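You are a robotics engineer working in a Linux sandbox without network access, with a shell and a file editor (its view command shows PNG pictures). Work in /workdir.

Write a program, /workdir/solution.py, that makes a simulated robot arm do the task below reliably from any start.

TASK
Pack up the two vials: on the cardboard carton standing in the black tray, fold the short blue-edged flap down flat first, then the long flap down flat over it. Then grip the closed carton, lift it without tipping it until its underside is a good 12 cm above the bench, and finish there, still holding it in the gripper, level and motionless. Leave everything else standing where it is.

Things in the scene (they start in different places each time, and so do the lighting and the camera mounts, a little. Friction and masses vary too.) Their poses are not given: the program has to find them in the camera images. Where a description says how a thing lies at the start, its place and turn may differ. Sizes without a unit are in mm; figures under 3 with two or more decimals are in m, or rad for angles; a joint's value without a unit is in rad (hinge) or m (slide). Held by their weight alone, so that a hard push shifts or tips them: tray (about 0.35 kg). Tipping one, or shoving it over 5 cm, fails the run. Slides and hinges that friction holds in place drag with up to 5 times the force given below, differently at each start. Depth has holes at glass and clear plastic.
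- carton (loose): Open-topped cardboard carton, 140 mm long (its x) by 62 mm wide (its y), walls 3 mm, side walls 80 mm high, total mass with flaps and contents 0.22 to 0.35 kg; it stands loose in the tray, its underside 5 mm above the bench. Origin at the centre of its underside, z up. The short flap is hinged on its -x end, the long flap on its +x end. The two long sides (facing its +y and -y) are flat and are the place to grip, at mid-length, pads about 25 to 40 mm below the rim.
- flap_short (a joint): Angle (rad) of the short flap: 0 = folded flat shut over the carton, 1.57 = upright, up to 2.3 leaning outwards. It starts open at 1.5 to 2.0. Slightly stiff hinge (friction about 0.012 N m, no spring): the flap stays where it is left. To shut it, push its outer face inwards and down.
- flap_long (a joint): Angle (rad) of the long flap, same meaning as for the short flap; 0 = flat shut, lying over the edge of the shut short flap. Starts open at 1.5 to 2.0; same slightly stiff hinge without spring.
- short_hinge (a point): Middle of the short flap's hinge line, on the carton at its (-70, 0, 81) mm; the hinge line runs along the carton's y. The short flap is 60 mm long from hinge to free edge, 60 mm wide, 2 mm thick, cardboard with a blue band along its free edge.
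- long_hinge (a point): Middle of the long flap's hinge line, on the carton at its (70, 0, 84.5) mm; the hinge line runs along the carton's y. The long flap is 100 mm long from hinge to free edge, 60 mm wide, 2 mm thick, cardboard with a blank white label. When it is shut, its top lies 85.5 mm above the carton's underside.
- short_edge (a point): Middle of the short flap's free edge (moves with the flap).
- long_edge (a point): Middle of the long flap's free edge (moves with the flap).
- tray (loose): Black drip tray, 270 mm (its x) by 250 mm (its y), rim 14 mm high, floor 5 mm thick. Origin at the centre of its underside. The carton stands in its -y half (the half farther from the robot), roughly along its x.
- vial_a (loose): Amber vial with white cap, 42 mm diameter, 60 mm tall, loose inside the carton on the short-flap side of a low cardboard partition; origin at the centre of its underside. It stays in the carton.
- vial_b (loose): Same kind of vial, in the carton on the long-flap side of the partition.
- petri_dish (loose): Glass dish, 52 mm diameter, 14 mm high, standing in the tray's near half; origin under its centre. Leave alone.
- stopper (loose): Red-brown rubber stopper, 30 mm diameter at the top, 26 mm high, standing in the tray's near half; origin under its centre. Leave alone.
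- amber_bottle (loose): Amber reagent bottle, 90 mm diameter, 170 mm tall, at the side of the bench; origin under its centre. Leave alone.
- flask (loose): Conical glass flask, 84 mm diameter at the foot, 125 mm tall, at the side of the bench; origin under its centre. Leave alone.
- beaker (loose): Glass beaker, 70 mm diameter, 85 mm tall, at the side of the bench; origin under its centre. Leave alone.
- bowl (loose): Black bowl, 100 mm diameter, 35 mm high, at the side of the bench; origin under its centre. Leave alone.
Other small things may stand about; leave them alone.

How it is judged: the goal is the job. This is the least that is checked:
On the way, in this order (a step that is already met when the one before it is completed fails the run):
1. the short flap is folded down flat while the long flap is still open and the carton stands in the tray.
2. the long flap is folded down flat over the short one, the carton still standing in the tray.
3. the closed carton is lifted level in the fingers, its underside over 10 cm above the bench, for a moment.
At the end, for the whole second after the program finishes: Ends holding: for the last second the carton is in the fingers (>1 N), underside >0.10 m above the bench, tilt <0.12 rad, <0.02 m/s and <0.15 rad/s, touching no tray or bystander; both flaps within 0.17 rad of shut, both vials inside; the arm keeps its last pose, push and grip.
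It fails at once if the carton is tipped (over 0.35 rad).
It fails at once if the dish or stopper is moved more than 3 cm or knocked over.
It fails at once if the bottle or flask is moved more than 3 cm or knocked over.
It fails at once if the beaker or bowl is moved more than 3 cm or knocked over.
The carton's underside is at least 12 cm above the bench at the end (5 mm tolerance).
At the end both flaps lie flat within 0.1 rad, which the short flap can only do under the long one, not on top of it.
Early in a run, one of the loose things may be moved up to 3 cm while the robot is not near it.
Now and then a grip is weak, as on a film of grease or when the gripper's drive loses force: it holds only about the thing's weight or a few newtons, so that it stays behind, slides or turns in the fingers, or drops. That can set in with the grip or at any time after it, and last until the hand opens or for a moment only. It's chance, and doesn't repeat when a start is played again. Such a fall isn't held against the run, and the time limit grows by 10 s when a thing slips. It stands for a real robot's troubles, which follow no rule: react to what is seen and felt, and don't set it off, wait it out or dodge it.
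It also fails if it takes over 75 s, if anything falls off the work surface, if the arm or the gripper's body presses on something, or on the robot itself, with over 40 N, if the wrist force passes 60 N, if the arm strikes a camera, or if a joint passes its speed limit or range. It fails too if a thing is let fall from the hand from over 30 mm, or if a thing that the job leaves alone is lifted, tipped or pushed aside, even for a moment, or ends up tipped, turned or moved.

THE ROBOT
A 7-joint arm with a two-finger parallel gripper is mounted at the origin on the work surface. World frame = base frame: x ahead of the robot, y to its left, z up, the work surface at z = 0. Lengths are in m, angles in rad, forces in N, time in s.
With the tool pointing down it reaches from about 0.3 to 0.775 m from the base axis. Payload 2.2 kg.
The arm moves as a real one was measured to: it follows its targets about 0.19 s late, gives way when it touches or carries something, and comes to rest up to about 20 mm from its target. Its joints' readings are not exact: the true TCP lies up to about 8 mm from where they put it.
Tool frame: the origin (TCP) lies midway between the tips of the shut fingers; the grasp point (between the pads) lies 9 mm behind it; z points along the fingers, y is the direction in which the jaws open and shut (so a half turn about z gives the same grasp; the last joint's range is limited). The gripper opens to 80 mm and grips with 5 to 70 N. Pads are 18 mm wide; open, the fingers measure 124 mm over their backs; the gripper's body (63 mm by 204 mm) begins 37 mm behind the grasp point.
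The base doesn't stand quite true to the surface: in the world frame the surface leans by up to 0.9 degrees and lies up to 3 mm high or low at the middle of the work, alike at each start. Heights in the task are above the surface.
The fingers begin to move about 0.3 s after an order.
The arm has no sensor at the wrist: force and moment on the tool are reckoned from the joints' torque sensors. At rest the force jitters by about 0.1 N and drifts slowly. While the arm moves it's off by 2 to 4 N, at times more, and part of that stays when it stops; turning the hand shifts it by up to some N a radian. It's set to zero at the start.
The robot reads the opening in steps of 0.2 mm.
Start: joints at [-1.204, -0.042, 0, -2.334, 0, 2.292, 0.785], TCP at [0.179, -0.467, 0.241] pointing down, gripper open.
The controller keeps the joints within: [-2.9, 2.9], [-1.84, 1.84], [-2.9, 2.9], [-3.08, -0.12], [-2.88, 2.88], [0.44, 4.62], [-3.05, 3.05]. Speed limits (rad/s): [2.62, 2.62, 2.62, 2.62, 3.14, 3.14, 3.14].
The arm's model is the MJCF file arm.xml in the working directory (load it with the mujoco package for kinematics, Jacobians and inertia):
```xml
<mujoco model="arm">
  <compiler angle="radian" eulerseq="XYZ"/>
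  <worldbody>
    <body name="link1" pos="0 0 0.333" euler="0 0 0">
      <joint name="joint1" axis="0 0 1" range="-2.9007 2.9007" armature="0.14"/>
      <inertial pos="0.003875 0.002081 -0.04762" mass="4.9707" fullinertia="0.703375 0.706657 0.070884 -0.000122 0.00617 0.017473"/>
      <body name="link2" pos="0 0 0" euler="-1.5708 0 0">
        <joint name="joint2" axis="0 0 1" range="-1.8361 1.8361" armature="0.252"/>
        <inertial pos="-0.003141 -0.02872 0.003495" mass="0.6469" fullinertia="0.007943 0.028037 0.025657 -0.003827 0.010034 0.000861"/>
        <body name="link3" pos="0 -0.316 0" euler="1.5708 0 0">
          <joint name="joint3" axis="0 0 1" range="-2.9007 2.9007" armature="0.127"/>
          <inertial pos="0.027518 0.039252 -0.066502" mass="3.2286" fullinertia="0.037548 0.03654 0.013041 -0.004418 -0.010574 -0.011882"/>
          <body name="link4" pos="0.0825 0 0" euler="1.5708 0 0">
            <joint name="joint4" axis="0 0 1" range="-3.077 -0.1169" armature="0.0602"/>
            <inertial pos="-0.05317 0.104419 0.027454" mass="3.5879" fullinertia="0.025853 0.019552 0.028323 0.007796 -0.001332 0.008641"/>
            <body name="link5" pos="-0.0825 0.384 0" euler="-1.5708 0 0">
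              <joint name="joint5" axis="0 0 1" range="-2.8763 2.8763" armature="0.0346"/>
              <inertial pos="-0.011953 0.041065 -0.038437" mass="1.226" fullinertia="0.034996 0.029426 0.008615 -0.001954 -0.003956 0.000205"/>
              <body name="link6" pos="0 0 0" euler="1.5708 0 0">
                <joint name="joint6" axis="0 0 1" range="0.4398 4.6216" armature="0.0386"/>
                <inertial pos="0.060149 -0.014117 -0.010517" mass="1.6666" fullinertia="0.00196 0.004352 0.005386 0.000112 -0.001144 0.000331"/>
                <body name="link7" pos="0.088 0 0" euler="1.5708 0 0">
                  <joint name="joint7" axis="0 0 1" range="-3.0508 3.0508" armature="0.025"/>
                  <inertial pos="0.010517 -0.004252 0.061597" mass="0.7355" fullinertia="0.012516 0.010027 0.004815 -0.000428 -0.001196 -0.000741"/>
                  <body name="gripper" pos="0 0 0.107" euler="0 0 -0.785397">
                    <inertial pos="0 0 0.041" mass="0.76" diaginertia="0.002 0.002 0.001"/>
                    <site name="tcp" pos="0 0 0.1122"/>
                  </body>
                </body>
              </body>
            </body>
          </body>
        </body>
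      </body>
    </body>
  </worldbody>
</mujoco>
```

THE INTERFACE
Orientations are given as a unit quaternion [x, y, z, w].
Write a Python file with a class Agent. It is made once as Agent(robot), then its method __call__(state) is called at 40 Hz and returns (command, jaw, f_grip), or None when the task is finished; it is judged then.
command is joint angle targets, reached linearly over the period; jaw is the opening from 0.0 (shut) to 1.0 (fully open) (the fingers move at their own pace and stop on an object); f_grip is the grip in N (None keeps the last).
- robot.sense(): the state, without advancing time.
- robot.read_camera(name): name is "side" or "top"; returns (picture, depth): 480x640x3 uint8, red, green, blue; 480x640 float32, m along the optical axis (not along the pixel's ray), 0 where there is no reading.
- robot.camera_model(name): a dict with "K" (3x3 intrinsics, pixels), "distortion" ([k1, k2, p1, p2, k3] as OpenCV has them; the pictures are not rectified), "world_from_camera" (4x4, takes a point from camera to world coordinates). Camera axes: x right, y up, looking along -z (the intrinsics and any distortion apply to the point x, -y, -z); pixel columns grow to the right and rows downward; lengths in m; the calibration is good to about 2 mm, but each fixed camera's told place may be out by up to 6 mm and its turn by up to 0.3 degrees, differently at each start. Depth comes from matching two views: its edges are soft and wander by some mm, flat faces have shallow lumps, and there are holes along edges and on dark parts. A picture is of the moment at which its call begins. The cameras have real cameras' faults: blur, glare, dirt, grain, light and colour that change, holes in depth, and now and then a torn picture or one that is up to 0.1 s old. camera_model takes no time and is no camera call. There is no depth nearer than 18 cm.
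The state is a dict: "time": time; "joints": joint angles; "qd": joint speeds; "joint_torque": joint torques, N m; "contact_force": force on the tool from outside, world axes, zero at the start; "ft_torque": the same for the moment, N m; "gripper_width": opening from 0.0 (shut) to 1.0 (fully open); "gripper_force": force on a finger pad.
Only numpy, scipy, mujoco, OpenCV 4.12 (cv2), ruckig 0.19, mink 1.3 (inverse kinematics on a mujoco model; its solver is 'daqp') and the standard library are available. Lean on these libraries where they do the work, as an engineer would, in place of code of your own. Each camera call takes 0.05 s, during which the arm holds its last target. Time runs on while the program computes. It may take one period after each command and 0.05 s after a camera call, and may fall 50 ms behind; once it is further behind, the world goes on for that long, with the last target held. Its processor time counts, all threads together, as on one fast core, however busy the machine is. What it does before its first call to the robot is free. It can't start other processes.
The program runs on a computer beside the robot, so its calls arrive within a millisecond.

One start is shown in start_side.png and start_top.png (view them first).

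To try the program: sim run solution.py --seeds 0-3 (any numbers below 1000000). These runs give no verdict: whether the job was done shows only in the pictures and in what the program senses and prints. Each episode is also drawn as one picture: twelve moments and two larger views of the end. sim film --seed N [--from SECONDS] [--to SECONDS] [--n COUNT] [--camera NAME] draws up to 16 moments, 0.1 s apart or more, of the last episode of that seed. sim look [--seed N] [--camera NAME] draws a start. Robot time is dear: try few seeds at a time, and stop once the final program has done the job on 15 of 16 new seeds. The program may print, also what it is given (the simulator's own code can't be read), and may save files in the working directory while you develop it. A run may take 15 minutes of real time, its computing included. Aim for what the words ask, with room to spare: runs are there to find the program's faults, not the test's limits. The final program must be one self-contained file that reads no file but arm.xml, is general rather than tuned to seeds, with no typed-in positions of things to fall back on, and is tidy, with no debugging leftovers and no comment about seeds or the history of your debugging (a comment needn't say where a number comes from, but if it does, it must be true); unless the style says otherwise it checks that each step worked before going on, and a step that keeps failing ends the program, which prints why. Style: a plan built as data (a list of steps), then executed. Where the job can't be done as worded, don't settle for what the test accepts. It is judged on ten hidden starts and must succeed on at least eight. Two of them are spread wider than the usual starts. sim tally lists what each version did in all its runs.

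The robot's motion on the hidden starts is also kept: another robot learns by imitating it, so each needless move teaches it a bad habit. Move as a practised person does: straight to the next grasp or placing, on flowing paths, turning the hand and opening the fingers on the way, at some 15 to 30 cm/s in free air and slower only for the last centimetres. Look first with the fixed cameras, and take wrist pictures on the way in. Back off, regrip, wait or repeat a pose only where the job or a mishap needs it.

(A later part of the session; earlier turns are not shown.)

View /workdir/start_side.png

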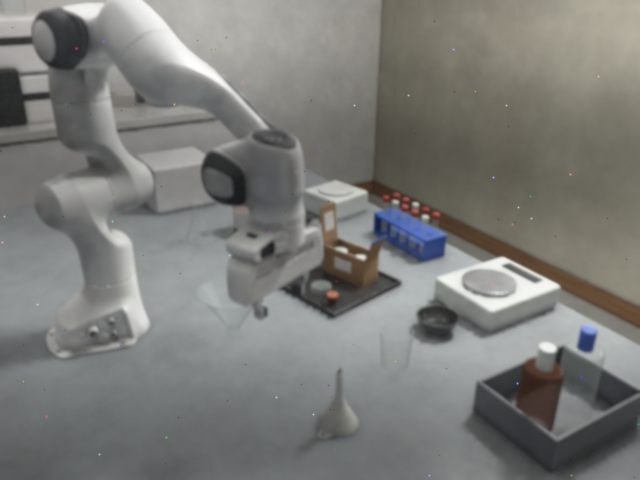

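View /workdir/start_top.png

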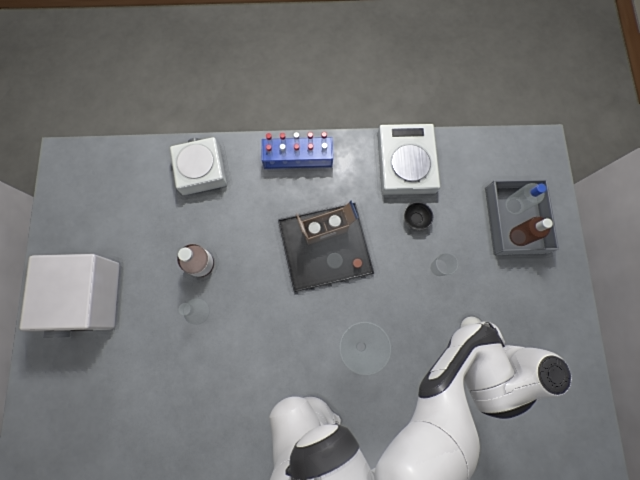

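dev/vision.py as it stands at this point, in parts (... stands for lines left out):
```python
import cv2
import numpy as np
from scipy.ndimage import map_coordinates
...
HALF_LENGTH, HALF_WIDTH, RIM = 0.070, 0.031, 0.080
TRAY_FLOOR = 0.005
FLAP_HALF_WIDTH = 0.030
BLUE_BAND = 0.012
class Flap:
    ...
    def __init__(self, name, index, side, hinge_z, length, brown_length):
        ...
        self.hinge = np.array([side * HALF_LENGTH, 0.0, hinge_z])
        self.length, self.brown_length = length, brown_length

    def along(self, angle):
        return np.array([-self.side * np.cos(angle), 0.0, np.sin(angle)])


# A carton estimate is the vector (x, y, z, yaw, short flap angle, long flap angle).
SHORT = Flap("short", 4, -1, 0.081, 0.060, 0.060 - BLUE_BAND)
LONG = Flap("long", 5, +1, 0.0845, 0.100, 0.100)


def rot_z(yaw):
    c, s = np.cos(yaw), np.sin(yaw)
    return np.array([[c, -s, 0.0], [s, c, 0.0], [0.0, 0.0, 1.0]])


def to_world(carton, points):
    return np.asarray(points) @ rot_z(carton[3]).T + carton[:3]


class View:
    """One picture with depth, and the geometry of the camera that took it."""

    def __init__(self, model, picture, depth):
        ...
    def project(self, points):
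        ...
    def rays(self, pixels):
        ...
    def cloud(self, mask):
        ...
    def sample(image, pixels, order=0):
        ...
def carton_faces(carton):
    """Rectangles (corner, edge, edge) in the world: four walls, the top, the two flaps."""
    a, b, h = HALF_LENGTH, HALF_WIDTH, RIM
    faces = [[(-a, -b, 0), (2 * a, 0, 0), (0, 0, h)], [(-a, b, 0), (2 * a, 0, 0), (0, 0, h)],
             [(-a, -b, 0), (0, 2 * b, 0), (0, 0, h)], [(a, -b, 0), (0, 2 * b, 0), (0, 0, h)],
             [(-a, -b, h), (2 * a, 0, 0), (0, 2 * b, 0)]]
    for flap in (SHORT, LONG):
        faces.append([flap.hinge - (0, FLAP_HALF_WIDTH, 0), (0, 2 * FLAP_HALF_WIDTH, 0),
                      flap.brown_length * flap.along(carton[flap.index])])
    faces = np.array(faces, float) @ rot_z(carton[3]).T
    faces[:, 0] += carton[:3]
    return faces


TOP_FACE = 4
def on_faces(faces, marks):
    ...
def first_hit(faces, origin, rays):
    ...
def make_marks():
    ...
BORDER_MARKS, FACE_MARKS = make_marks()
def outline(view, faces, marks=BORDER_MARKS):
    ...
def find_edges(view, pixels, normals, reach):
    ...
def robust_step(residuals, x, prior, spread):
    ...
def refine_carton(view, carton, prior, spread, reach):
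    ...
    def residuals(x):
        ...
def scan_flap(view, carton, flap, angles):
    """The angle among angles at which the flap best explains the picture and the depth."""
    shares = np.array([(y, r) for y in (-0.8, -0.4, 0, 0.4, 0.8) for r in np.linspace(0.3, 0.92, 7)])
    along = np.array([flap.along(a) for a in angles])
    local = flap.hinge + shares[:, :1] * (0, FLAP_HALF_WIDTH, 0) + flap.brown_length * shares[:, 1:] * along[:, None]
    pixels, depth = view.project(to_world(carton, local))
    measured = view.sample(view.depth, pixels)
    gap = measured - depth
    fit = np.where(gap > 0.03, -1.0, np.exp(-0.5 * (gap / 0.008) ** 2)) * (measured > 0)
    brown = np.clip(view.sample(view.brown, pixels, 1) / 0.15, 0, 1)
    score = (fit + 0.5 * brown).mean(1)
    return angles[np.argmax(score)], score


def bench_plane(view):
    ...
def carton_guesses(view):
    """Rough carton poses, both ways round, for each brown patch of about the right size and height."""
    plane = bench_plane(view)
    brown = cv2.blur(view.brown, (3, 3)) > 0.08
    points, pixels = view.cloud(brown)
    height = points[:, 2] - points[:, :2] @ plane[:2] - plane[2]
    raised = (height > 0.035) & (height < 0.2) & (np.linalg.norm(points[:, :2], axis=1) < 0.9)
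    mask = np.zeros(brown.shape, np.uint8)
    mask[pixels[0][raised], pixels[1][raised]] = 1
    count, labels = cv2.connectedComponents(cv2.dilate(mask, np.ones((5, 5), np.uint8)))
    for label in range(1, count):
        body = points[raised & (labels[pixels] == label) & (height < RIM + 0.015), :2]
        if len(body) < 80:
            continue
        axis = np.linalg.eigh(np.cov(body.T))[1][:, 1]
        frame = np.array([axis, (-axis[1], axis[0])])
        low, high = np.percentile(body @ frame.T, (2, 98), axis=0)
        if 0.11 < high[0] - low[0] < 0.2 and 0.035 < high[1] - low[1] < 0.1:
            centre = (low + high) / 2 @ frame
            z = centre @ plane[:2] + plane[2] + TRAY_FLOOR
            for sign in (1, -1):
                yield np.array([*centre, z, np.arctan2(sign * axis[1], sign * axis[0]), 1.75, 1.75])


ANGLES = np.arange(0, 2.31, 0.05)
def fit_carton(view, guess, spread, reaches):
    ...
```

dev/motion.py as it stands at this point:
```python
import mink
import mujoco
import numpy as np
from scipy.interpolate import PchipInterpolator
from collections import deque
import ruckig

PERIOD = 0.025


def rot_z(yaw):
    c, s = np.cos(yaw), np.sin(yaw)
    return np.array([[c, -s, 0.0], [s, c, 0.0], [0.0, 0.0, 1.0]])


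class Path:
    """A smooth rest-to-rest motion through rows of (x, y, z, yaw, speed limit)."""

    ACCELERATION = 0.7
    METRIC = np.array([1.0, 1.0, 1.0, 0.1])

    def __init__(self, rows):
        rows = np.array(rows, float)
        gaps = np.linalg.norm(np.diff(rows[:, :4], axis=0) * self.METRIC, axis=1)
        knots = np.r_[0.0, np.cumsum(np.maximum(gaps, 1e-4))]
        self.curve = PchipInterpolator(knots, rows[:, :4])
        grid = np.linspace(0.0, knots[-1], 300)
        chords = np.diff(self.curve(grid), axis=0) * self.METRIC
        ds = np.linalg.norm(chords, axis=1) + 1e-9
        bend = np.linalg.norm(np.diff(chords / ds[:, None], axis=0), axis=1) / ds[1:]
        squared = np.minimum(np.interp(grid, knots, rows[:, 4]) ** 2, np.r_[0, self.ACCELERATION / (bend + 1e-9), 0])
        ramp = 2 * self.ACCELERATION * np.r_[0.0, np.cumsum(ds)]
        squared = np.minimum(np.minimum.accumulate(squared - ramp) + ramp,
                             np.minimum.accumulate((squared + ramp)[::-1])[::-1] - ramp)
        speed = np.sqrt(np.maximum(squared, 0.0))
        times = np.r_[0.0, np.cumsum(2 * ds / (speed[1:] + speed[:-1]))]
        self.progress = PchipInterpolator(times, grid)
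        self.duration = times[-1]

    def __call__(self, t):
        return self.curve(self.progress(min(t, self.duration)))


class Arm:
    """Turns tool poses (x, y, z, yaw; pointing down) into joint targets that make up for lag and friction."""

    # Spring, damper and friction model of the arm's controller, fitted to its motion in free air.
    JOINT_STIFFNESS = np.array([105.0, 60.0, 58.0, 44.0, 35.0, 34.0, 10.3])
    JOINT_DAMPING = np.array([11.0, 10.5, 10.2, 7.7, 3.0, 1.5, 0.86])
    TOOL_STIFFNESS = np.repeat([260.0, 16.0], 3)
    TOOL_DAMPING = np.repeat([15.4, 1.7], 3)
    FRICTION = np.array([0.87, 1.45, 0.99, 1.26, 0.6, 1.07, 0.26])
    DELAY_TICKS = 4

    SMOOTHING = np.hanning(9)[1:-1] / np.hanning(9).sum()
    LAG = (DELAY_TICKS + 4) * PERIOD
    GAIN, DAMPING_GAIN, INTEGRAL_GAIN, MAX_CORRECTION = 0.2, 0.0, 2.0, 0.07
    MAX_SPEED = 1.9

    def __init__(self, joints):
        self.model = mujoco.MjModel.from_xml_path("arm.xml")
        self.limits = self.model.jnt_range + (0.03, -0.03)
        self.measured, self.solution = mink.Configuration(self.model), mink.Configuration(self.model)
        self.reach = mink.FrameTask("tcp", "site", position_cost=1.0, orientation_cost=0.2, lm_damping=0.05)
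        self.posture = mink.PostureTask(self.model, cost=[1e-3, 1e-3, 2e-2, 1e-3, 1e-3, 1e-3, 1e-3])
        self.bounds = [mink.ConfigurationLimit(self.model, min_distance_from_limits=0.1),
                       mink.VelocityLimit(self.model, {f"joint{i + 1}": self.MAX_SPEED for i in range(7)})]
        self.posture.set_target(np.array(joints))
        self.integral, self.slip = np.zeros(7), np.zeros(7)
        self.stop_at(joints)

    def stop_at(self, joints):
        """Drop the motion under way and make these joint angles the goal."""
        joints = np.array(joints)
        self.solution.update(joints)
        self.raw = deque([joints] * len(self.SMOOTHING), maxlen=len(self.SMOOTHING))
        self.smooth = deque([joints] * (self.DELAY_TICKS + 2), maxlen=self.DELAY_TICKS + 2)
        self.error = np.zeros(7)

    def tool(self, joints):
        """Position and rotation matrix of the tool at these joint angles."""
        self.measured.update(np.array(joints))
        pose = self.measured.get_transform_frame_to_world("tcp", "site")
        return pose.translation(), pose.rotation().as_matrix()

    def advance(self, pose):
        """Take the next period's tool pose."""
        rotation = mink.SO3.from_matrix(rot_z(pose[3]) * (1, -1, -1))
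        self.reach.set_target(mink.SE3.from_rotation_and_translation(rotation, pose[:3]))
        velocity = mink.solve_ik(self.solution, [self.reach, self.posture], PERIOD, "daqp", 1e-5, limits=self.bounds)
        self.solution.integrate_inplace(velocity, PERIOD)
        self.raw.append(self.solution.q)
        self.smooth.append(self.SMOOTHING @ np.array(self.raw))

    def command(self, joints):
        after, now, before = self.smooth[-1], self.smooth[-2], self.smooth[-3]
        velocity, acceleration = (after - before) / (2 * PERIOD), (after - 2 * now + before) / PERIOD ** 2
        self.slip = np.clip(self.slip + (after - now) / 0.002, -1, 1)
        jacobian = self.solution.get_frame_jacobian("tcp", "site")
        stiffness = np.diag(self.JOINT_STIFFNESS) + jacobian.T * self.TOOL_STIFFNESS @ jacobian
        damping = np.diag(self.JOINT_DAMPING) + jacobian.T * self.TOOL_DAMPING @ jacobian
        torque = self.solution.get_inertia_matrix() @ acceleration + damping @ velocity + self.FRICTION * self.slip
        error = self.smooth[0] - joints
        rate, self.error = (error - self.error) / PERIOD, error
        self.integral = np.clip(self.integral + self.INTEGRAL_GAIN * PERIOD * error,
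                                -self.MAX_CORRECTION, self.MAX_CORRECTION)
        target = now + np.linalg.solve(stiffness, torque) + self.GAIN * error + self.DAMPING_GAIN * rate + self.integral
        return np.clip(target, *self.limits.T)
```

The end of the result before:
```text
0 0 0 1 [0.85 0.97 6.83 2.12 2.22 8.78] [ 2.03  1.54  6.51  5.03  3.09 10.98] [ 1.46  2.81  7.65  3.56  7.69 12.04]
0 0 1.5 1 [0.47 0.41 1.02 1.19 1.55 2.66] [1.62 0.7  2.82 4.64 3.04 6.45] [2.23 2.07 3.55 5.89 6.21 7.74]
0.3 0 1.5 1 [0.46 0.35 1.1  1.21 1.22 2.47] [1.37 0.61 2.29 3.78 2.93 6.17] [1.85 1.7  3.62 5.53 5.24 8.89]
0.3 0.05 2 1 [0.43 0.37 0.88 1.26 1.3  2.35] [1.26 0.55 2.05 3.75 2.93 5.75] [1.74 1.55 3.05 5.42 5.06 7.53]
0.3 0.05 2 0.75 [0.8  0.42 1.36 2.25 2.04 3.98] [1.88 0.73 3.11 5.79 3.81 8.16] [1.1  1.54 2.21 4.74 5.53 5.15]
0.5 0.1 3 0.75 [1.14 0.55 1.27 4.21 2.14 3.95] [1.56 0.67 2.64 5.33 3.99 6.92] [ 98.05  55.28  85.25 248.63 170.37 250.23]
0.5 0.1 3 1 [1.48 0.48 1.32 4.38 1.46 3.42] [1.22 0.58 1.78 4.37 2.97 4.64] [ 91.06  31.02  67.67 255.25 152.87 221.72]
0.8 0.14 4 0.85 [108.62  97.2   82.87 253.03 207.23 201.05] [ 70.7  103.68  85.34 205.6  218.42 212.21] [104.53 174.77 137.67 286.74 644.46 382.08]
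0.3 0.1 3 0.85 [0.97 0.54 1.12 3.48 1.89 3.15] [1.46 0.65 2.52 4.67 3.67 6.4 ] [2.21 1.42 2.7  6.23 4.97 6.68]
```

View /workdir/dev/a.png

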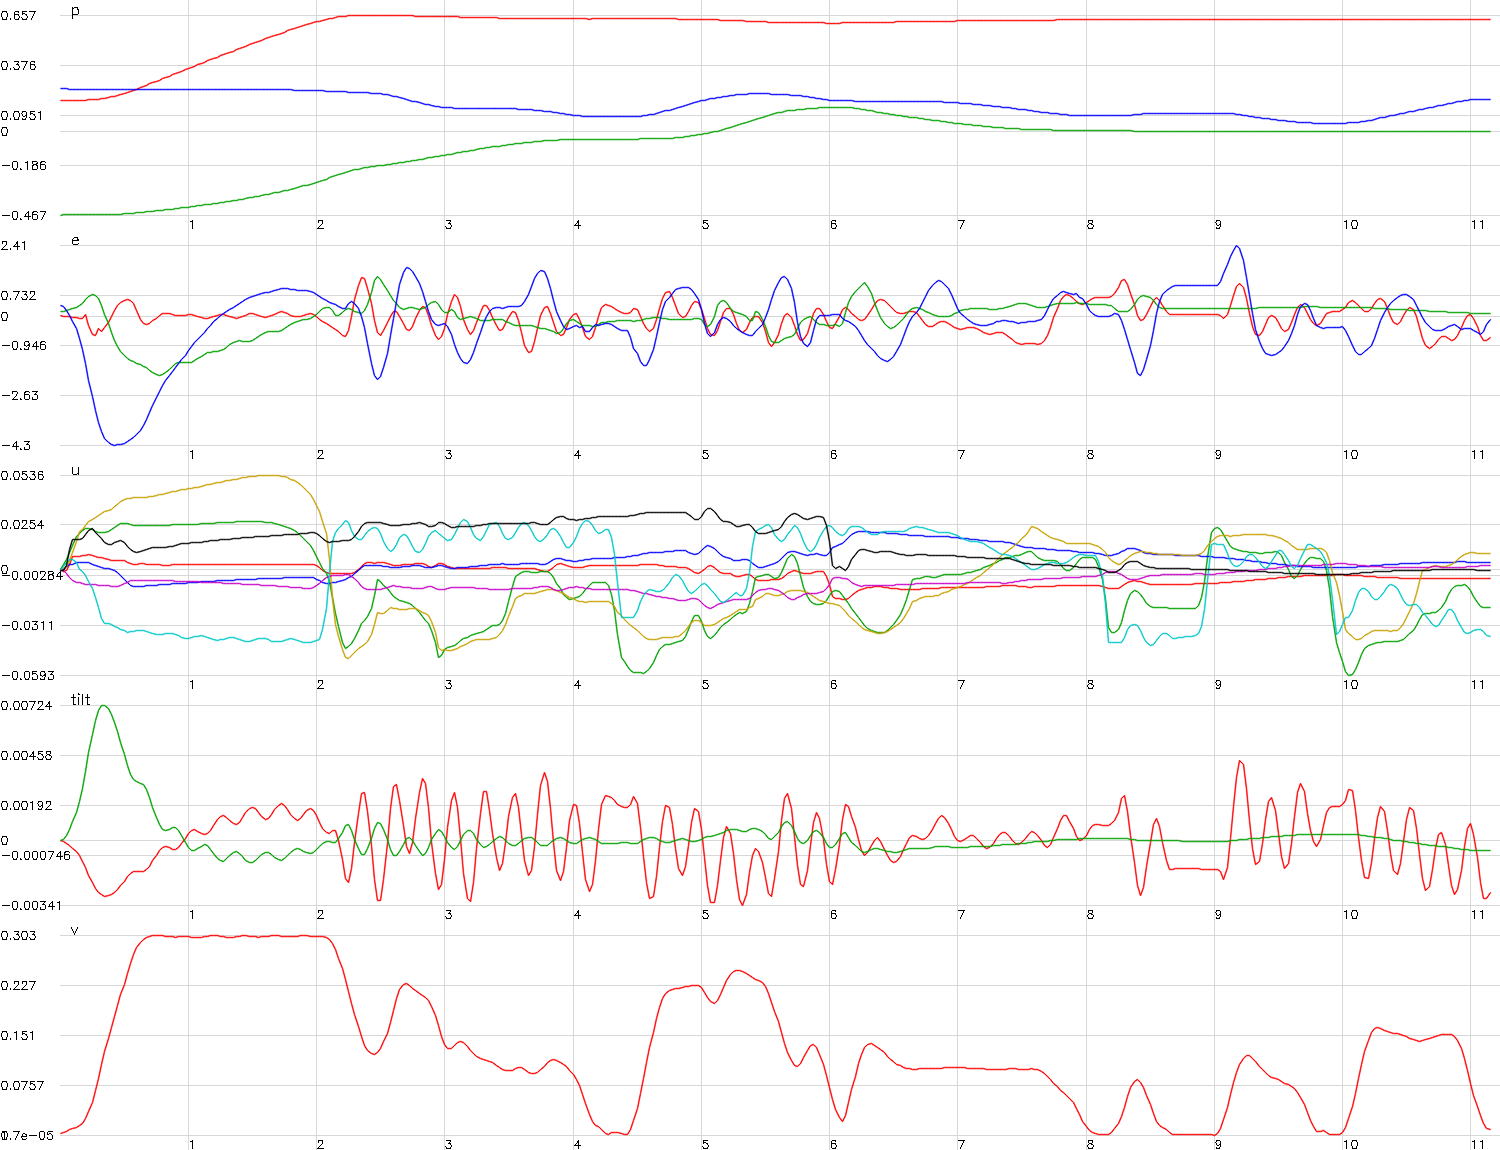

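```bash
cd /workdir; python - <<'E'
import re
s=open('dev/vision.py').read()
s=s.replace('(x, y, z, yaw, short flap angle, long flap angle)','(x, y, z, yaw, pitch, short flap angle, long flap angle)').replace('"short", 4','"short", 5').replace('"long", 5','"long", 6')
s=s.replace('''def to_world(carton, points):
    return np.asarray(points) @ rot_z(carton[3]).T + carton[:3]''','''def carton_axes(carton):
    c, s = np.cos(carton[4]), np.sin(carton[4])
    return rot_z(carton[3]) @ np.array([[c, 0.0, s], [0.0, 1.0, 0.0], [-s, 0.0, c]])


def to_world(carton, points):
    return np.asarray(points) @ carton_axes(carton).T + carton[:3]''').replace('np.array(faces, float) @ rot_z(carton[3]).T','np.array(faces, float) @ carton_axes(carton).T').replace('sign * axis[0]), 1.75, 1.75','sign * axis[0]), 0.0, 1.75, 1.75')
s=s.replace("return angles[np.argmax(score)], score","return angles[np.argmax(score)]")
s=s[:s.index('ANGLES = ')]+'''def fit_carton(view, guess, spread, reaches=(5, 4, 3, 2.5, 2)):
    """The carton fitted to the view, and the number of outline marks that agree with it."""
    carton, support = guess, 0
    for reach in reaches:
        carton, support = refine_carton(view, carton, guess, np.array(spread), reach)
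    return carton, support


def blue_band(view, carton):
    """How blue the picture is where the short flap's band should be."""
    band = SHORT.hinge + (SHORT.length - BLUE_BAND / 2) * SHORT.along(carton[SHORT.index])
    points = band + np.linspace(-0.02, 0.02, 9)[:, None] * (0, 1, 0)
    return -view.sample(view.brown, view.project(to_world(carton, points))[0], 1).mean()


def find_open_carton(view):
    """The open carton in a view from above, or None."""
    best, best_score = None, 60
    for guess in carton_guesses(view):
        for flap in (SHORT, LONG):
            guess[flap.index] = scan_flap(view, guess, flap, np.arange(1.5, 2.01, 0.05))
        carton, support = fit_carton(view, guess, (0.02, 0.02, 0.002, 0.2, 1e-4, 0.1, 0.1))
        score = support + 100 * blue_band(view, carton)
        if score > best_score:
            best, best_score = carton, score
    return best


def slide_carton(view, carton, shifts):
    """The carton moved by whichever of the shifts best matches its outline to the picture."""
    faces = carton_faces(carton)
    marks, _, normals = outline(view, faces)
    if len(marks) < 10:
        return carton
    pixels = view.project(on_faces(faces, marks) + shifts[:, None])[0]
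    drop = view.sample(view.brown, pixels - 2 * normals, 1) - view.sample(view.brown, pixels + 2 * normals, 1)
    centre, depth = view.project(to_world(carton, (-HALF_LENGTH, 0, RIM / 2)) + shifts)
    score = np.clip(drop, -0.15, 0.15).mean(1) - 0.2 * np.linalg.norm(shifts, axis=1)
    return np.r_[carton[:3] + shifts[np.argmax(score)], carton[3:]]


BENCH_SHIFTS = np.mgrid[-0.04:0.041:0.005, -0.04:0.041:0.005, 0:1].reshape(3, -1).T
'''
open('dev/vision.py','w').write(s)
s=open('dev/motion.py').read()
s=s.replace("GAIN, DAMPING_GAIN, INTEGRAL_GAIN, MAX_CORRECTION = 0.2, 0.0, 2.0, 0.07","GAIN, INTEGRAL_GAIN, MAX_CORRECTION = 0.25, 2.0, 0.07\n    DAMPING_GAIN = np.array([0.05, 0.05, 0.05, 0.05, 0.0, 0.0, 0.0])").replace("[0.87, 1.45, 0.99, 1.26, 0.6, 1.07, 0.26]","[0.8, 1.3, 0.9, 1.15, 0.5, 0.95, 0.24]")
open('dev/motion.py','w').write(s)
E
cat > dev/task.py <<'E'
JAW_RANGE = 0.080
PUSH_JAW, GRIP_FORCE = 0.25, 40.0
FINGER_HALF_WIDTH = 0.009
LID_TOP = 0.0855
GRIP_HEIGHT = 0.046
HOVER = LID_TOP + 0.016
LIFT = 0.14
FAST, PUSH, CREEP = 0.28, 0.11, 0.035
STANDING = (0.01, 0.01, 0.01, 0.05, 1e-4)


class Agent:
    def __init__(self, robot):
        self.robot = robot
        self.state = robot.sense()
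        self.arm = Arm(self.state["joints"])
        position, axes = self.arm.tool(self.state["joints"])
        self.pose = np.r_[position, np.arctan2(axes[1, 0], axes[0, 0])]
        self.clock, self.jaw, self.force = None, 1.0, 0.0
        self.offset = np.zeros(7)
        self.program = self.run()

    def __call__(self, state):
        self.state = state
        self.force += 0.4 * (state["contact_force"][2] - self.force)
        if next(self.program, "finished") == "finished":
            return None
        return self.arm.command(self.state["joints"]), self.jaw, GRIP_FORCE

    def view(self, name):
        self.joints_in_view = self.state["joints"]
        view = View(self.robot.camera_model(name), *self.robot.read_camera(name))
        self.state = self.robot.sense()
        return view

    def tcp(self):
        return (self.arm.tool(self.state["joints"])[0] - self.carton[:3]) @ rot_z(self.carton[3])

    def follow(self, waypoints, watch=None, linger=0.0):
        blend, frame, moved = ruckig.Ruckig(4, PERIOD), ruckig.InputParameter(4), ruckig.OutputParameter(4)
        frame.current_position = self.carton[:4]
        frame.max_velocity, frame.max_acceleration, frame.max_jerk = [0.12] * 3 + [0.6], [0.6] * 3 + [3], [6] * 3 + [30]
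        start = np.r_[(self.pose[:3] - self.carton[:3]) @ rot_z(self.carton[3]), self.pose[3] - self.carton[3]]
        path = Path([(*start, waypoints[0][2])] + [(x, 0.0, z, self.turn, speed) for x, z, speed in waypoints])
        t, clock = 0.0, self.state["time"] - PERIOD
        while t < path.duration + linger:
            frame.target_position = self.carton[:4]
            for _ in range(int(np.clip(round((self.state["time"] - clock) / PERIOD), 1, 4))):
                t += PERIOD
                blend.update(frame, moved)
                moved.pass_to_input(frame)
                origin, local = np.array(moved.new_position), path(t)
                self.pose = origin + np.r_[rot_z(origin[3]) @ local[:3], local[3]]
                self.arm.advance(self.pose)
            clock = self.state["time"]
            yield
            if watch and watch():
                return True
        return False

    def hold(self, seconds, until=None):
        end = self.state["time"] + seconds
        while self.state["time"] < end and not (until and until()):
            self.arm.advance(self.pose)
            yield

    def halt(self):
        self.arm.stop_at(self.state["joints"])
        self.pose[:3] = self.arm.tool(self.state["joints"])[0]

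    def look(self, spread=(0.1, 0.1)):
        view = self.view("side")
        seen, support = fit_carton(view, slide_carton(view, self.carton + self.offset, BENCH_SHIFTS), (*STANDING, *spread))
        print(round(self.state["time"], 2), "side", support, seen - self.offset, self.tcp())
        return seen

    def fold(self, flap):
        angle = self.carton[flap.index]
        rise = flap.length * np.sin(max(angle, np.pi / 2)) - 0.015
        out = HALF_LENGTH - flap.length * min(np.cos(angle), 0) + FINGER_HALF_WIDTH
        z = flap.hinge[2]
        if flap is SHORT:
            way = [(-out - 0.09, 0.21, FAST), (-out - 0.035, z + rise + 0.015, 0.18)]
        else:
            top = z + flap.length
            way = [(0.0, top - 0.01, 0.22), (0.06, top + 0.025, 0.25), (out + 0.005, top + 0.02, 0.2), (out + 0.025, z + rise + 0.012, 0.15)]
        way.append((flap.side * (out + 0.008), z + rise + 0.001, PUSH))
        angles = np.array([1.57, 1.25, 0.95, 0.65, 0.35])
        radii = rise * np.array([0.98, 0.94, 0.9, 0.88, 0.88])
        for a, r in zip(angles, radii):
            way.append((flap.side * (HALF_LENGTH + FINGER_HALF_WIDTH - r * np.cos(a)), z + r * np.sin(a), PUSH))
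        x = flap.side * (HALF_LENGTH + FINGER_HALF_WIDTH - radii[-1])
        way += [(x, z + 0.006, CREEP), (x, z - 0.025, CREEP)]
        self.jaw = PUSH_JAW
        marks = [0.36, 0.27, 0.18] if flap is SHORT else []
        def watch():
            tcp = self.tcp()
            if marks and np.linalg.norm(tcp[:2]) < marks[0]:
                marks.pop(0)
                if len(marks) == 2:
                    print(round(self.state["time"], 2), "top", find_open_carton(self.view("top")))
                else:
                    self.look()
            return tcp[2] < z + 0.02 and self.force > 5.0
        touched = yield from self.follow(way, watch, 0.3)
        self.halt()
        print(flap.name, touched, self.tcp(), self.force)
        self.carton[2] += self.tcp()[2] - z - 0.001
        self.carton[flap.index] = 0
        yield
        seen = self.look()

    def run(self):
        self.carton = find_open_carton(self.view("top"))
        print("top", self.carton)
        self.carton[2] = TRAY_FLOOR
        bearing = np.arctan2(self.carton[1], self.carton[0])
        turns = [t for t in np.pi * np.arange(-2, 3) if abs(np.pi / 4 + bearing - self.carton[3] - t) < 2.6]
        self.turn = min(turns, key=lambda t: abs(self.carton[3] + t - self.pose[3]))
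        print("turn", self.turn)
        yield from self.fold(SHORT)
        yield from self.fold(LONG)
        self.jaw = 1.0
        yield from self.follow([(0, HOVER, 0.1)])
        yield from self.hold(1.5, lambda: self.state["gripper_width"] > 0.9)
        seen = self.look()
        self.look()
        hit = yield from self.follow([(0, GRIP_HEIGHT, 0.08)], lambda: self.force > 7)
        if hit:
            print("hit", self.tcp(), self.state["ft_torque"], self.state["contact_force"])
            return
        self.jaw = 0.0
        yield from self.hold(0.8)
        print(self.state["gripper_width"], self.state["gripper_force"])
        self.look()
        yield from self.follow([(0, GRIP_HEIGHT + LIFT, 0.16)], linger=0.4)
        print(self.state["gripper_width"], self.state["gripper_force"])
        self.carton[2] += LIFT
        self.look()
E
cat > dev/log.py <<'E'


import pickle as _p
np.set_printoptions(precision=4, suppress=True, linewidth=170)
_Base = Agent
class _R:
    def __init__(s, r): s.r, s.pics = r, []; s.sense, s.camera_model = r.sense, r.camera_model
    def read_camera(s, n):
        st = s.r.sense(); f = s.r.read_camera(n)
        s.pics.append(dict(n=n, st=st, f=f, m=s.r.camera_model(n), c=np.copy(getattr(s.a, 'carton', None)), off=np.copy(getattr(s.a, 'offset', None)))); return f
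class Agent(_Base):
    def __init__(s, robot):
        r = _R(robot); r.a = s; s._log = []; super().__init__(r)
        s._id = int(abs(robot.camera_model('top')['world_from_camera'][0][3]) * 1e7); print('id', s._id)
    def __call__(s, st):
        out = super().__call__(st)
        s._log.append((st, None if out is None else out[0], s.arm.smooth[0], s.jaw))
        if out is None: _p.dump((s._log, s.robot.pics), open(f'data/r{s._id}.pkl', 'wb'))
        return out
E
cat > dev/build.sh <<'E'
cat dev/vision.py dev/motion.py dev/task.py dev/log.py > dev/run.py
E
sh dev/build.sh; sim run dev/run.py --seeds 0-2
```

```text
seed 0: ran (9.62 s)
  peaks (forces smoothed over 0.04 s; joint_speed as a share of its limit): {'wrist_N': 9.29, 'joint_speed': 0.39}
  printed:
    id 2834983
    top [ 0.6155 -0.1003  0.0025  1.1428  0.      1.8389  1.783 ]
    turn 0.0
    1.48 top [ 0.6153 -0.1003  0.0027  1.1426  0.      1.8356  1.7846]
    1.93 side 69 [ 0.6102 -0.0983 -0.0041  1.1607  0.      1.8499  1.7776] [-0.2505  0.0125  0.2203]
    2.35 side 74 [ 0.6117 -0.0964 -0.0043  1.1597  0.      1.8438  1.6873] [-0.173   0.0004  0.2018]
    short True [-0.0402 -0.0007  0.081 ] 7.057005503142079
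    4.0 side 66 [ 0.6114 -0.0966 -0.0039  1.1767 -0.      0.1162  1.783 ] [-0.0401 -0.0011  0.0823]
    long True [-0.04   -0.0011  0.0824] 5.835481849534824
    4.1 side 70 [ 0.6124 -0.0956 -0.005   1.1795  0.      0.1209  0.0375] [-0.04   -0.0012  0.0855]
    5.03 side 78 [ 0.6119 -0.0977 -0.0044  1.167   0.      0.1157 -0.0436] [ 0.0011 -0.0006  0.1017]
    5.08 side 80 [ 0.6126 -0.0968 -0.0051  1.168   0.      0.0529 -0.0447] [ 0.0012 -0.0006  0.1019]
    0.7649192546583851 39.91990506649017
    6.75 side 63 [ 0.6126 -0.0956 -0.0052  1.1751  0.      0.0279 -0.0787] [0.0011 0.0007 0.0452]
    0.7649192546583851 39.92202579975128
    8.32 side 67 [ 0.6119 -0.0994  0.1398  1.1559  0.     -0.0174 -0.0575] [-0.0018  0.0007  0.0474]
seed 1: ran (10.32 s)
  peaks (forces smoothed over 0.04 s; joint_speed as a share of its limit): {'wrist_N': 8.08, 'joint_speed': 0.22}
  printed:
    id 2659941
    top [0.6685 0.1314 0.0016 1.6716 0.     1.8988 1.8146]
    turn -3.141592653589793
    2.2 top [0.6686 0.1314 0.0014 1.6696 0.     1.897  1.8143]
    2.62 side 102 [ 0.6704  0.1146 -0.0003  1.667   0.      1.9661  1.7749] [-0.2528  0.0182  0.2198]
    3.08 side 104 [0.6696 0.1142 0.0005 1.6708 0.     1.9858 1.7514] [-0.1739  0.0003  0.1997]
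    short True [-0.0409  0.0002  0.083 ] 5.9187583650826605
    4.7 side 68 [ 0.6711  0.1152 -0.0006  1.6688  0.     -0.0116  1.8331] [-0.0408 -0.0007  0.0826]
    long True [-0.0408 -0.0008  0.0826] 5.64840875490847
    4.8 side 71 [ 0.6688  0.1108  0.0016  1.6659  0.     -0.0178 -0.036 ] [-0.0407 -0.001   0.0857]
    5.72 side 76 [ 0.672   0.1151 -0.0008  1.681   0.      0.0395 -0.0588] [ 0.0009 -0.001   0.1023]
    5.78 side 78 [ 0.6711  0.1136 -0.      1.6839  0.      0.0111 -0.058 ] [ 0.001  -0.001   0.1024]
    0.7649192546583851 39.82914596301271
    7.45 side 64 [ 0.6653  0.1131 -0.0003  1.6902  0.      0.0089 -0.0836] [ 0.0003 -0.0001  0.0452]
    0.7649192546583851 39.85213122170535
    9.03 side 62 [ 0.6671  0.1168  0.1407  1.6636  0.     -0.0158 -0.0961] [0.     0.0013 0.0474]
seed 2: ran (9.9 s)
  peaks (forces smoothed over 0.04 s; joint_speed as a share of its limit): {'wrist_N': 8.77, 'joint_speed': 0.26}
  printed:
    id 2774240
    top [ 0.6623 -0.0106  0.0091  1.471   0.      1.8979  1.8414]
    turn -3.141592653589793
    1.75 top [ 0.6624 -0.011   0.0092  1.4766 -0.      1.8902  1.84  ]
    2.17 side 100 [ 0.6567 -0.0075  0.008   1.4645  0.      1.9644  1.7533] [-0.2552  0.0217  0.2209]
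    2.65 side 98 [ 0.6572 -0.0066  0.008   1.4637  0.      1.984   1.7677] [-0.1717  0.0005  0.1969]
    short True [-0.0419  0.0003  0.0821] 7.570870207880729
    4.28 side 59 [ 0.6572 -0.005   0.0086  1.4295 -0.     -0.1048  1.8414] [-0.0417 -0.0003  0.0823]
    long True [-0.0416 -0.0004  0.0824] 7.749294526075989
    4.38 side 63 [ 0.6598 -0.0016  0.0065  1.4352 -0.     -0.0716 -0.0566] [-0.0416 -0.0005  0.0856]
    5.3 side 75 [ 0.6601 -0.0013  0.0062  1.4405  0.     -0.0051 -0.1124] [ 0.0018 -0.0005  0.1019]
    5.35 side 76 [ 0.6597 -0.0021  0.0066  1.4396  0.     -0.016  -0.1172] [ 0.0019 -0.0005  0.102 ]
    0.7649192546583851 39.98876631259918
    7.03 side 54 [ 0.6638 -0.0027  0.0068  1.4333 -0.     -0.0363 -0.0123] [0.0002 0.0006 0.0451]
    0.7649192546583851 39.995445013046265
    8.6 side 56 [ 0.6619 -0.0048  0.1516  1.428   0.     -0.0068 -0.    ] [0.     0.0011 0.0475]
seed 0 drawn, picture: /workdir/pics/film_16_0.png
seed 1 drawn, picture: /workdir/pics/film_16_1.png
seed 2 drawn, picture: /workdir/pics/film_16_2.png
3 run
```

View /workdir/pics/film_16_1.png

```bash
cd /workdir; mkdir data/open; mv data/r*.pkl data/open/; python - <<'E'
s=open('dev/task.py').read()
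s=s.replace("return tcp[2] < z + 0.02 and self.force > 5.0","return tcp[2] < z + 0.02 and tcp[2] - self.pose[2] + self.carton[2] > 0 and abs(tcp[0] - x) < 0.015 and self.force > 5.0")
open('dev/task.py','w').write(s)
E
sh dev/build.sh; sim run dev/run.py --seeds 3-8
```

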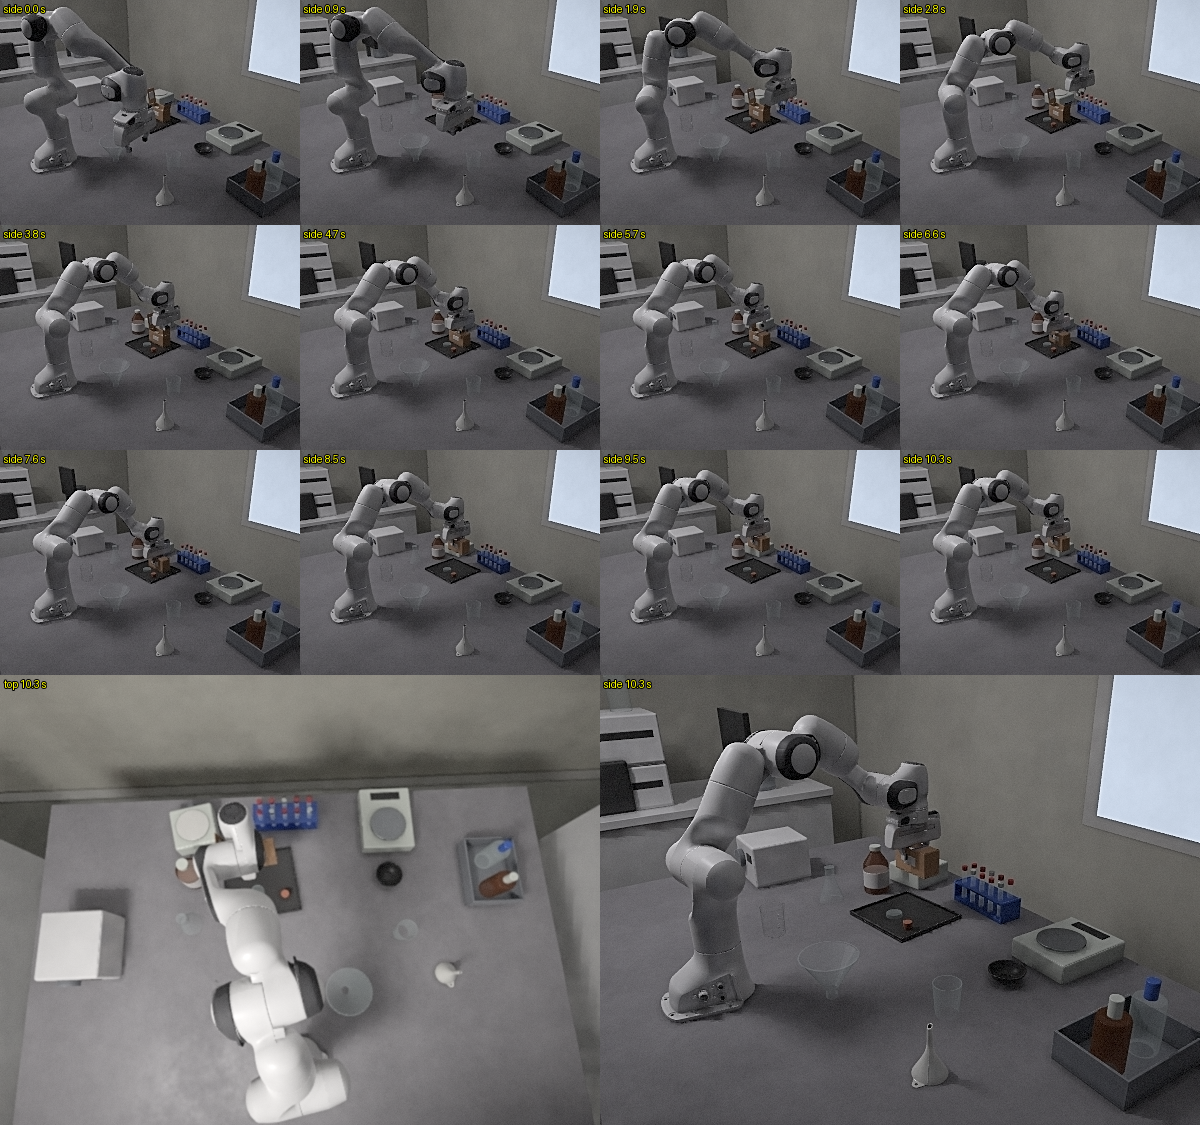

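```text
seed 3: ran (13.28 s, 0.06 s of it while the program computed)
  peaks (forces smoothed over 0.04 s; joint_speed as a share of its limit): {'wrist_N': 9.93, 'joint_speed': 0.25}
  printed:
    id 2904538
    top [ 0.638  -0.0251  0.006   1.7264 -0.      1.8898  1.6496]
    turn -3.141592653589793
    1.7 top [ 0.6381 -0.0249  0.0055  1.7277 -0.      1.8949  1.6483]
    2.2 side 104 [ 0.6367 -0.021  -0.0041  1.7097  0.      2.0121  1.6172] [-0.2531  0.0432  0.2232]
    2.73 side 102 [ 0.6372 -0.0197 -0.0049  1.7187  0.      2.01    1.5845] [-0.1739 -0.0025  0.1976]
    short True [-0.0406  0.0004  0.0818] 7.140396046712912
    4.33 side 70 [ 0.6371 -0.0213 -0.0024  1.6686  0.      0.0347  1.6315] [-0.0406  0.0002  0.0823]
    long True [ 0.0038 -0.0011  0.0858] 5.206252810929986
    7.7 side 72 [ 0.6383 -0.0213 -0.0025  1.6467 -0.     -0.0025 -0.0041] [ 0.0037 -0.0013  0.0857]
    8.62 side 77 [ 0.6396 -0.02   -0.0031  1.6596  0.     -0.055  -0.0059] [-0.0027 -0.0012  0.1016]
    8.68 side 77 [ 0.6378 -0.0224 -0.0018  1.6604  0.     -0.0677 -0.0192] [-0.0027 -0.0012  0.1016]
    0.7671428571428571 39.77483234368265
    10.35 side 57 [ 0.638  -0.0227 -0.0021  1.6585  0.     -0.0569 -0.0185] [-0.0004  0.0009  0.0454]
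    0.7671428571428571 39.7812855290249
    11.93 side 61 [ 0.639  -0.0176  0.1393  1.6724  0.     -0.0331 -0.021 ] [0.0011 0.0009 0.0474]
seed 4: ran (13.2 s)
  peaks (forces smoothed over 0.04 s; joint_speed as a share of its limit): {'wrist_N': 9.65, 'joint_speed': 0.32}
  printed:
    id 2670505
    top [ 0.5884  0.1167 -0.006   1.3092  0.      1.8775  1.5977]
    turn 0.0
    1.98 top [ 0.5866  0.1147 -0.0057  1.3077 -0.      1.8052  1.6197]
    2.38 side 75 [0.5796 0.1092 0.0047 1.3325 0.     1.8437 1.5747] [-0.2507  0.0064  0.218 ]
    2.8 side 74 [0.5782 0.1081 0.0016 1.3336 0.     1.7799 1.5482] [-0.1729  0.001   0.2012]
    short True [-0.0403 -0.0002  0.0822] 8.7292151305948
    4.42 side 58 [ 0.578   0.1076  0.0043  1.3377  0.     -0.0312  1.5977] [-0.04   -0.0006  0.0824]
    long True [0.0038 0.0005 0.086 ] 5.734642461439118
    7.67 side 83 [ 0.5797  0.1071  0.0062  1.3298  0.     -0.0253 -0.0391] [0.0038 0.0003 0.0859]
    8.6 side 80 [ 0.5807  0.1103  0.0043  1.3456 -0.     -0.0092 -0.0171] [ 0.0009 -0.0003  0.1019]
    8.65 side 75 [ 0.5803  0.1094  0.0034  1.3388  0.     -0.0241  0.0246] [ 0.0009 -0.0003  0.1019]
    0.7671428571428571 39.71278069540858
    10.32 side 56 [ 0.5799  0.1044  0.0074  1.2659  0.     -0.0305 -0.0551] [ 0.0009 -0.0007  0.0456]
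    0.7671428571428571 39.770922269672155
    11.9 side 53 [0.5798 0.1118 0.1441 1.2683 0.     0.0195 0.0019] [-0.0015  0.0008  0.0473]
seed 5: ran (13.15 s, 0.05 s of it while the program computed)
  peaks (forces smoothed over 0.04 s; joint_speed as a share of its limit): {'wrist_N': 9.8, 'joint_speed': 0.26}
  printed:
    id 2759466
    top [ 0.6594  0.0402  0.0026  1.4803 -0.      1.7172  1.6225]
    turn -3.141592653589793
    1.85 top [ 0.6592  0.0403  0.0033  1.4863 -0.      1.7152  1.6221]
    2.27 side 100 [0.6563 0.0402 0.0089 1.4964 0.     1.8017 1.5325] [-0.25    0.0196  0.2206]
    2.67 side 98 [0.6558 0.0397 0.0089 1.4945 0.     1.7747 1.5301] [-0.171   0.0003  0.206 ]
    short True [-0.0393 -0.0007  0.0823] 8.49705766466226
    4.3 side 63 [ 0.6545  0.0373  0.01    1.4866 -0.     -0.0615  1.6225] [-0.0392 -0.0011  0.0823]
    long True [0.0041 0.0003 0.0859] 6.377113883541437
    7.6 side 79 [ 0.6561  0.0398  0.0096  1.4829 -0.     -0.0198 -0.0094] [0.0041 0.0002 0.0858]
    8.53 side 81 [ 0.6534  0.0369  0.0119  1.4808 -0.     -0.0177  0.03  ] [-0.001  -0.001   0.1018]
    8.57 side 81 [ 0.6538  0.0376  0.0118  1.4781 -0.     -0.0072  0.0314] [-0.001  -0.001   0.1018]
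    0.7649192546583851 39.849358693754766
    10.28 side 60 [ 0.651   0.0381  0.0113  1.4887 -0.     -0.0089 -0.0082] [-0.001  -0.0009  0.0456]
    0.7649192546583851 39.999436140060425
    11.85 side 71 [ 0.6483  0.0377  0.1505  1.4426 -0.     -0.0082 -0.0407] [0.0005 0.0013 0.0474]
seed 6: ran (13.67 s)
  peaks (forces smoothed over 0.04 s; joint_speed as a share of its limit): {'wrist_N': 9.73, 'joint_speed': 0.27}
  printed:
    id 3031134
    top [ 0.6595  0.0794  0.01    1.8759 -0.      1.9139  1.7528]
    turn -3.141592653589793
    2.08 top [ 0.6597  0.0793  0.0096  1.874  -0.      1.9152  1.7489]
    2.58 side 99 [0.6653 0.0842 0.0066 1.8859 0.     2.0248 1.7081] [-0.2545  0.0407  0.2225]
    3.1 side 98 [0.6634 0.0812 0.0077 1.8839 0.     2.0255 1.711 ] [-0.1749 -0.0028  0.1965]
    short True [-0.0418  0.0005  0.0828] 7.0872504500746905
    4.67 side 70 [ 0.6612  0.0784  0.0088  1.8521  0.     -0.0613  1.6951] [-0.0419  0.0003  0.0822]
    long True [ 0.0047 -0.0005  0.0856] 6.085332548141938
    8.15 side 70 [ 0.6619  0.0791  0.009   1.8532  0.     -0.0146 -0.0116] [ 0.0046 -0.001   0.0859]
    9.07 side 75 [ 0.6611  0.0773  0.01    1.8489  0.     -0.0171  0.0177] [-0.002  -0.0016  0.1022]
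    9.12 side 73 [ 0.661   0.0777  0.0102  1.8452  0.     -0.0168  0.0118] [-0.002  -0.0016  0.1022]
    0.7649192546583851 39.978362917900085
    10.8 side 59 [ 0.6568  0.0779  0.0091  1.8746  0.     -0.0269 -0.0229] [-0.0005  0.001   0.0454]
    0.7649192546583851 39.989628195762634
    12.38 side 60 [ 0.6599  0.0836  0.1502  1.7945 -0.     -0.0122 -0.0217] [0.001  0.0009 0.0474]
seed 7: ran (13.42 s)
  peaks (forces smoothed over 0.04 s; joint_speed as a share of its limit): {'wrist_N': 9.51, 'joint_speed': 0.25}
  printed:
    id 2627890
    top [0.6738 0.0368 0.0094 1.5141 0.     1.5137 1.8384]
    turn -3.141592653589793
    1.88 top [ 0.6722  0.0358  0.012   1.5002 -0.      1.5316  1.8451]
    2.3 side 100 [ 0.6737  0.0491 -0.0003  1.4657  0.      1.672   1.8894] [-0.2541  0.0284  0.222 ]
    2.7 side 100 [ 0.6736  0.0487 -0.0006  1.4735  0.      1.6476  1.8551] [-0.169  -0.      0.2099]
    short True [-0.0388 -0.0006  0.0824] 8.270040734126987
    4.33 side 66 [ 0.6721  0.0485  0.0005  1.4444  0.     -0.0981  1.8384] [-0.0386 -0.001   0.0823]
    long True [0.0069 0.0011 0.086 ] 5.423630392958275
    7.88 side 82 [ 0.6719  0.0483  0.0024  1.4481 -0.     -0.04   -0.0552] [0.0069 0.0006 0.0857]
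    8.8 side 86 [ 0.673   0.0488  0.0016  1.4472 -0.     -0.0647 -0.0463] [-0.0015 -0.0007  0.1019]
    8.85 side 83 [ 0.6735  0.0494  0.0014  1.4503 -0.     -0.0481 -0.0613] [-0.0015 -0.0007  0.1019]
    0.7649192546583851 39.8118883674033
    10.55 side 62 [ 0.671   0.0504  0.001   1.4747  0.      0.0273 -0.0168] [-0.001  -0.0004  0.0453]
    0.7649192546583851 39.99992251396179
    12.12 side 63 [ 0.6689  0.0488  0.1434  1.4774  0.     -0.0399 -0.0063] [0.0007 0.0013 0.0475]
seed 8: ran (13.67 s)
  peaks (forces smoothed over 0.04 s; joint_speed as a share of its limit): {'wrist_N': 9.22, 'joint_speed': 0.24}
  printed:
    id 2979466
    top [ 0.6277  0.2397  0.0019  1.5903 -0.      1.793   1.5724]
    turn 0.0
    2.52 top [0.6276 0.2401 0.0017 1.5867 0.     1.4658 1.5648]
    2.92 side 100 [ 0.6257  0.2376 -0.002   1.5913 -0.      1.7138  1.5503] [-0.2542  0.0114  0.2187]
    3.35 side 100 [ 0.6248  0.2356 -0.0007  1.5934 -0.      1.7419  1.5429] [-0.1716  0.0011  0.2045]
    short True [-0.0398 -0.0001  0.0838] 5.355899403793279
    4.9 side 65 [ 0.6256  0.2364 -0.0015  1.5973 -0.     -0.0534  1.6495] [-0.0395 -0.001   0.0825]
    long True [0.0037 0.0005 0.0858] 6.900338901878694
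    8.12 side 76 [ 0.6247  0.2346 -0.0003  1.5893  0.      0.1393 -0.0027] [0.0037 0.0003 0.0858]
    9.05 side 78 [ 0.6239  0.2335  0.0007  1.5938 -0.      0.0837  0.029 ] [ 0.0004 -0.0003  0.1018]
    9.1 side 79 [ 0.6259  0.2372 -0.0011  1.5959 -0.      0.0925  0.0266] [ 0.0004 -0.0003  0.1018]
    0.7649192546583851 39.85718189855106
    10.8 side 61 [ 0.6258  0.2385 -0.0022  1.6008 -0.      0.0973 -0.0319] [ 0.0005 -0.0001  0.0454]
    0.7649192546583851 39.88711062640177
    12.38 side 65 [ 0.6215  0.2325  0.1426  1.5939 -0.      0.0136 -0.0409] [-0.0006  0.001   0.0475]
seed 3 drawn, picture: /workdir/pics/film_22_3.png
seed 4 drawn, picture: /workdir/pics/film_22_4.png
seed 5 drawn, picture: /workdir/pics/film_22_5.png
seed 6 drawn, picture: /workdir/pics/film_22_6.png
seed 7 drawn, picture: /workdir/pics/film_22_7.png
seed 8 drawn, picture: /workdir/pics/film_22_8.png
6 run
```

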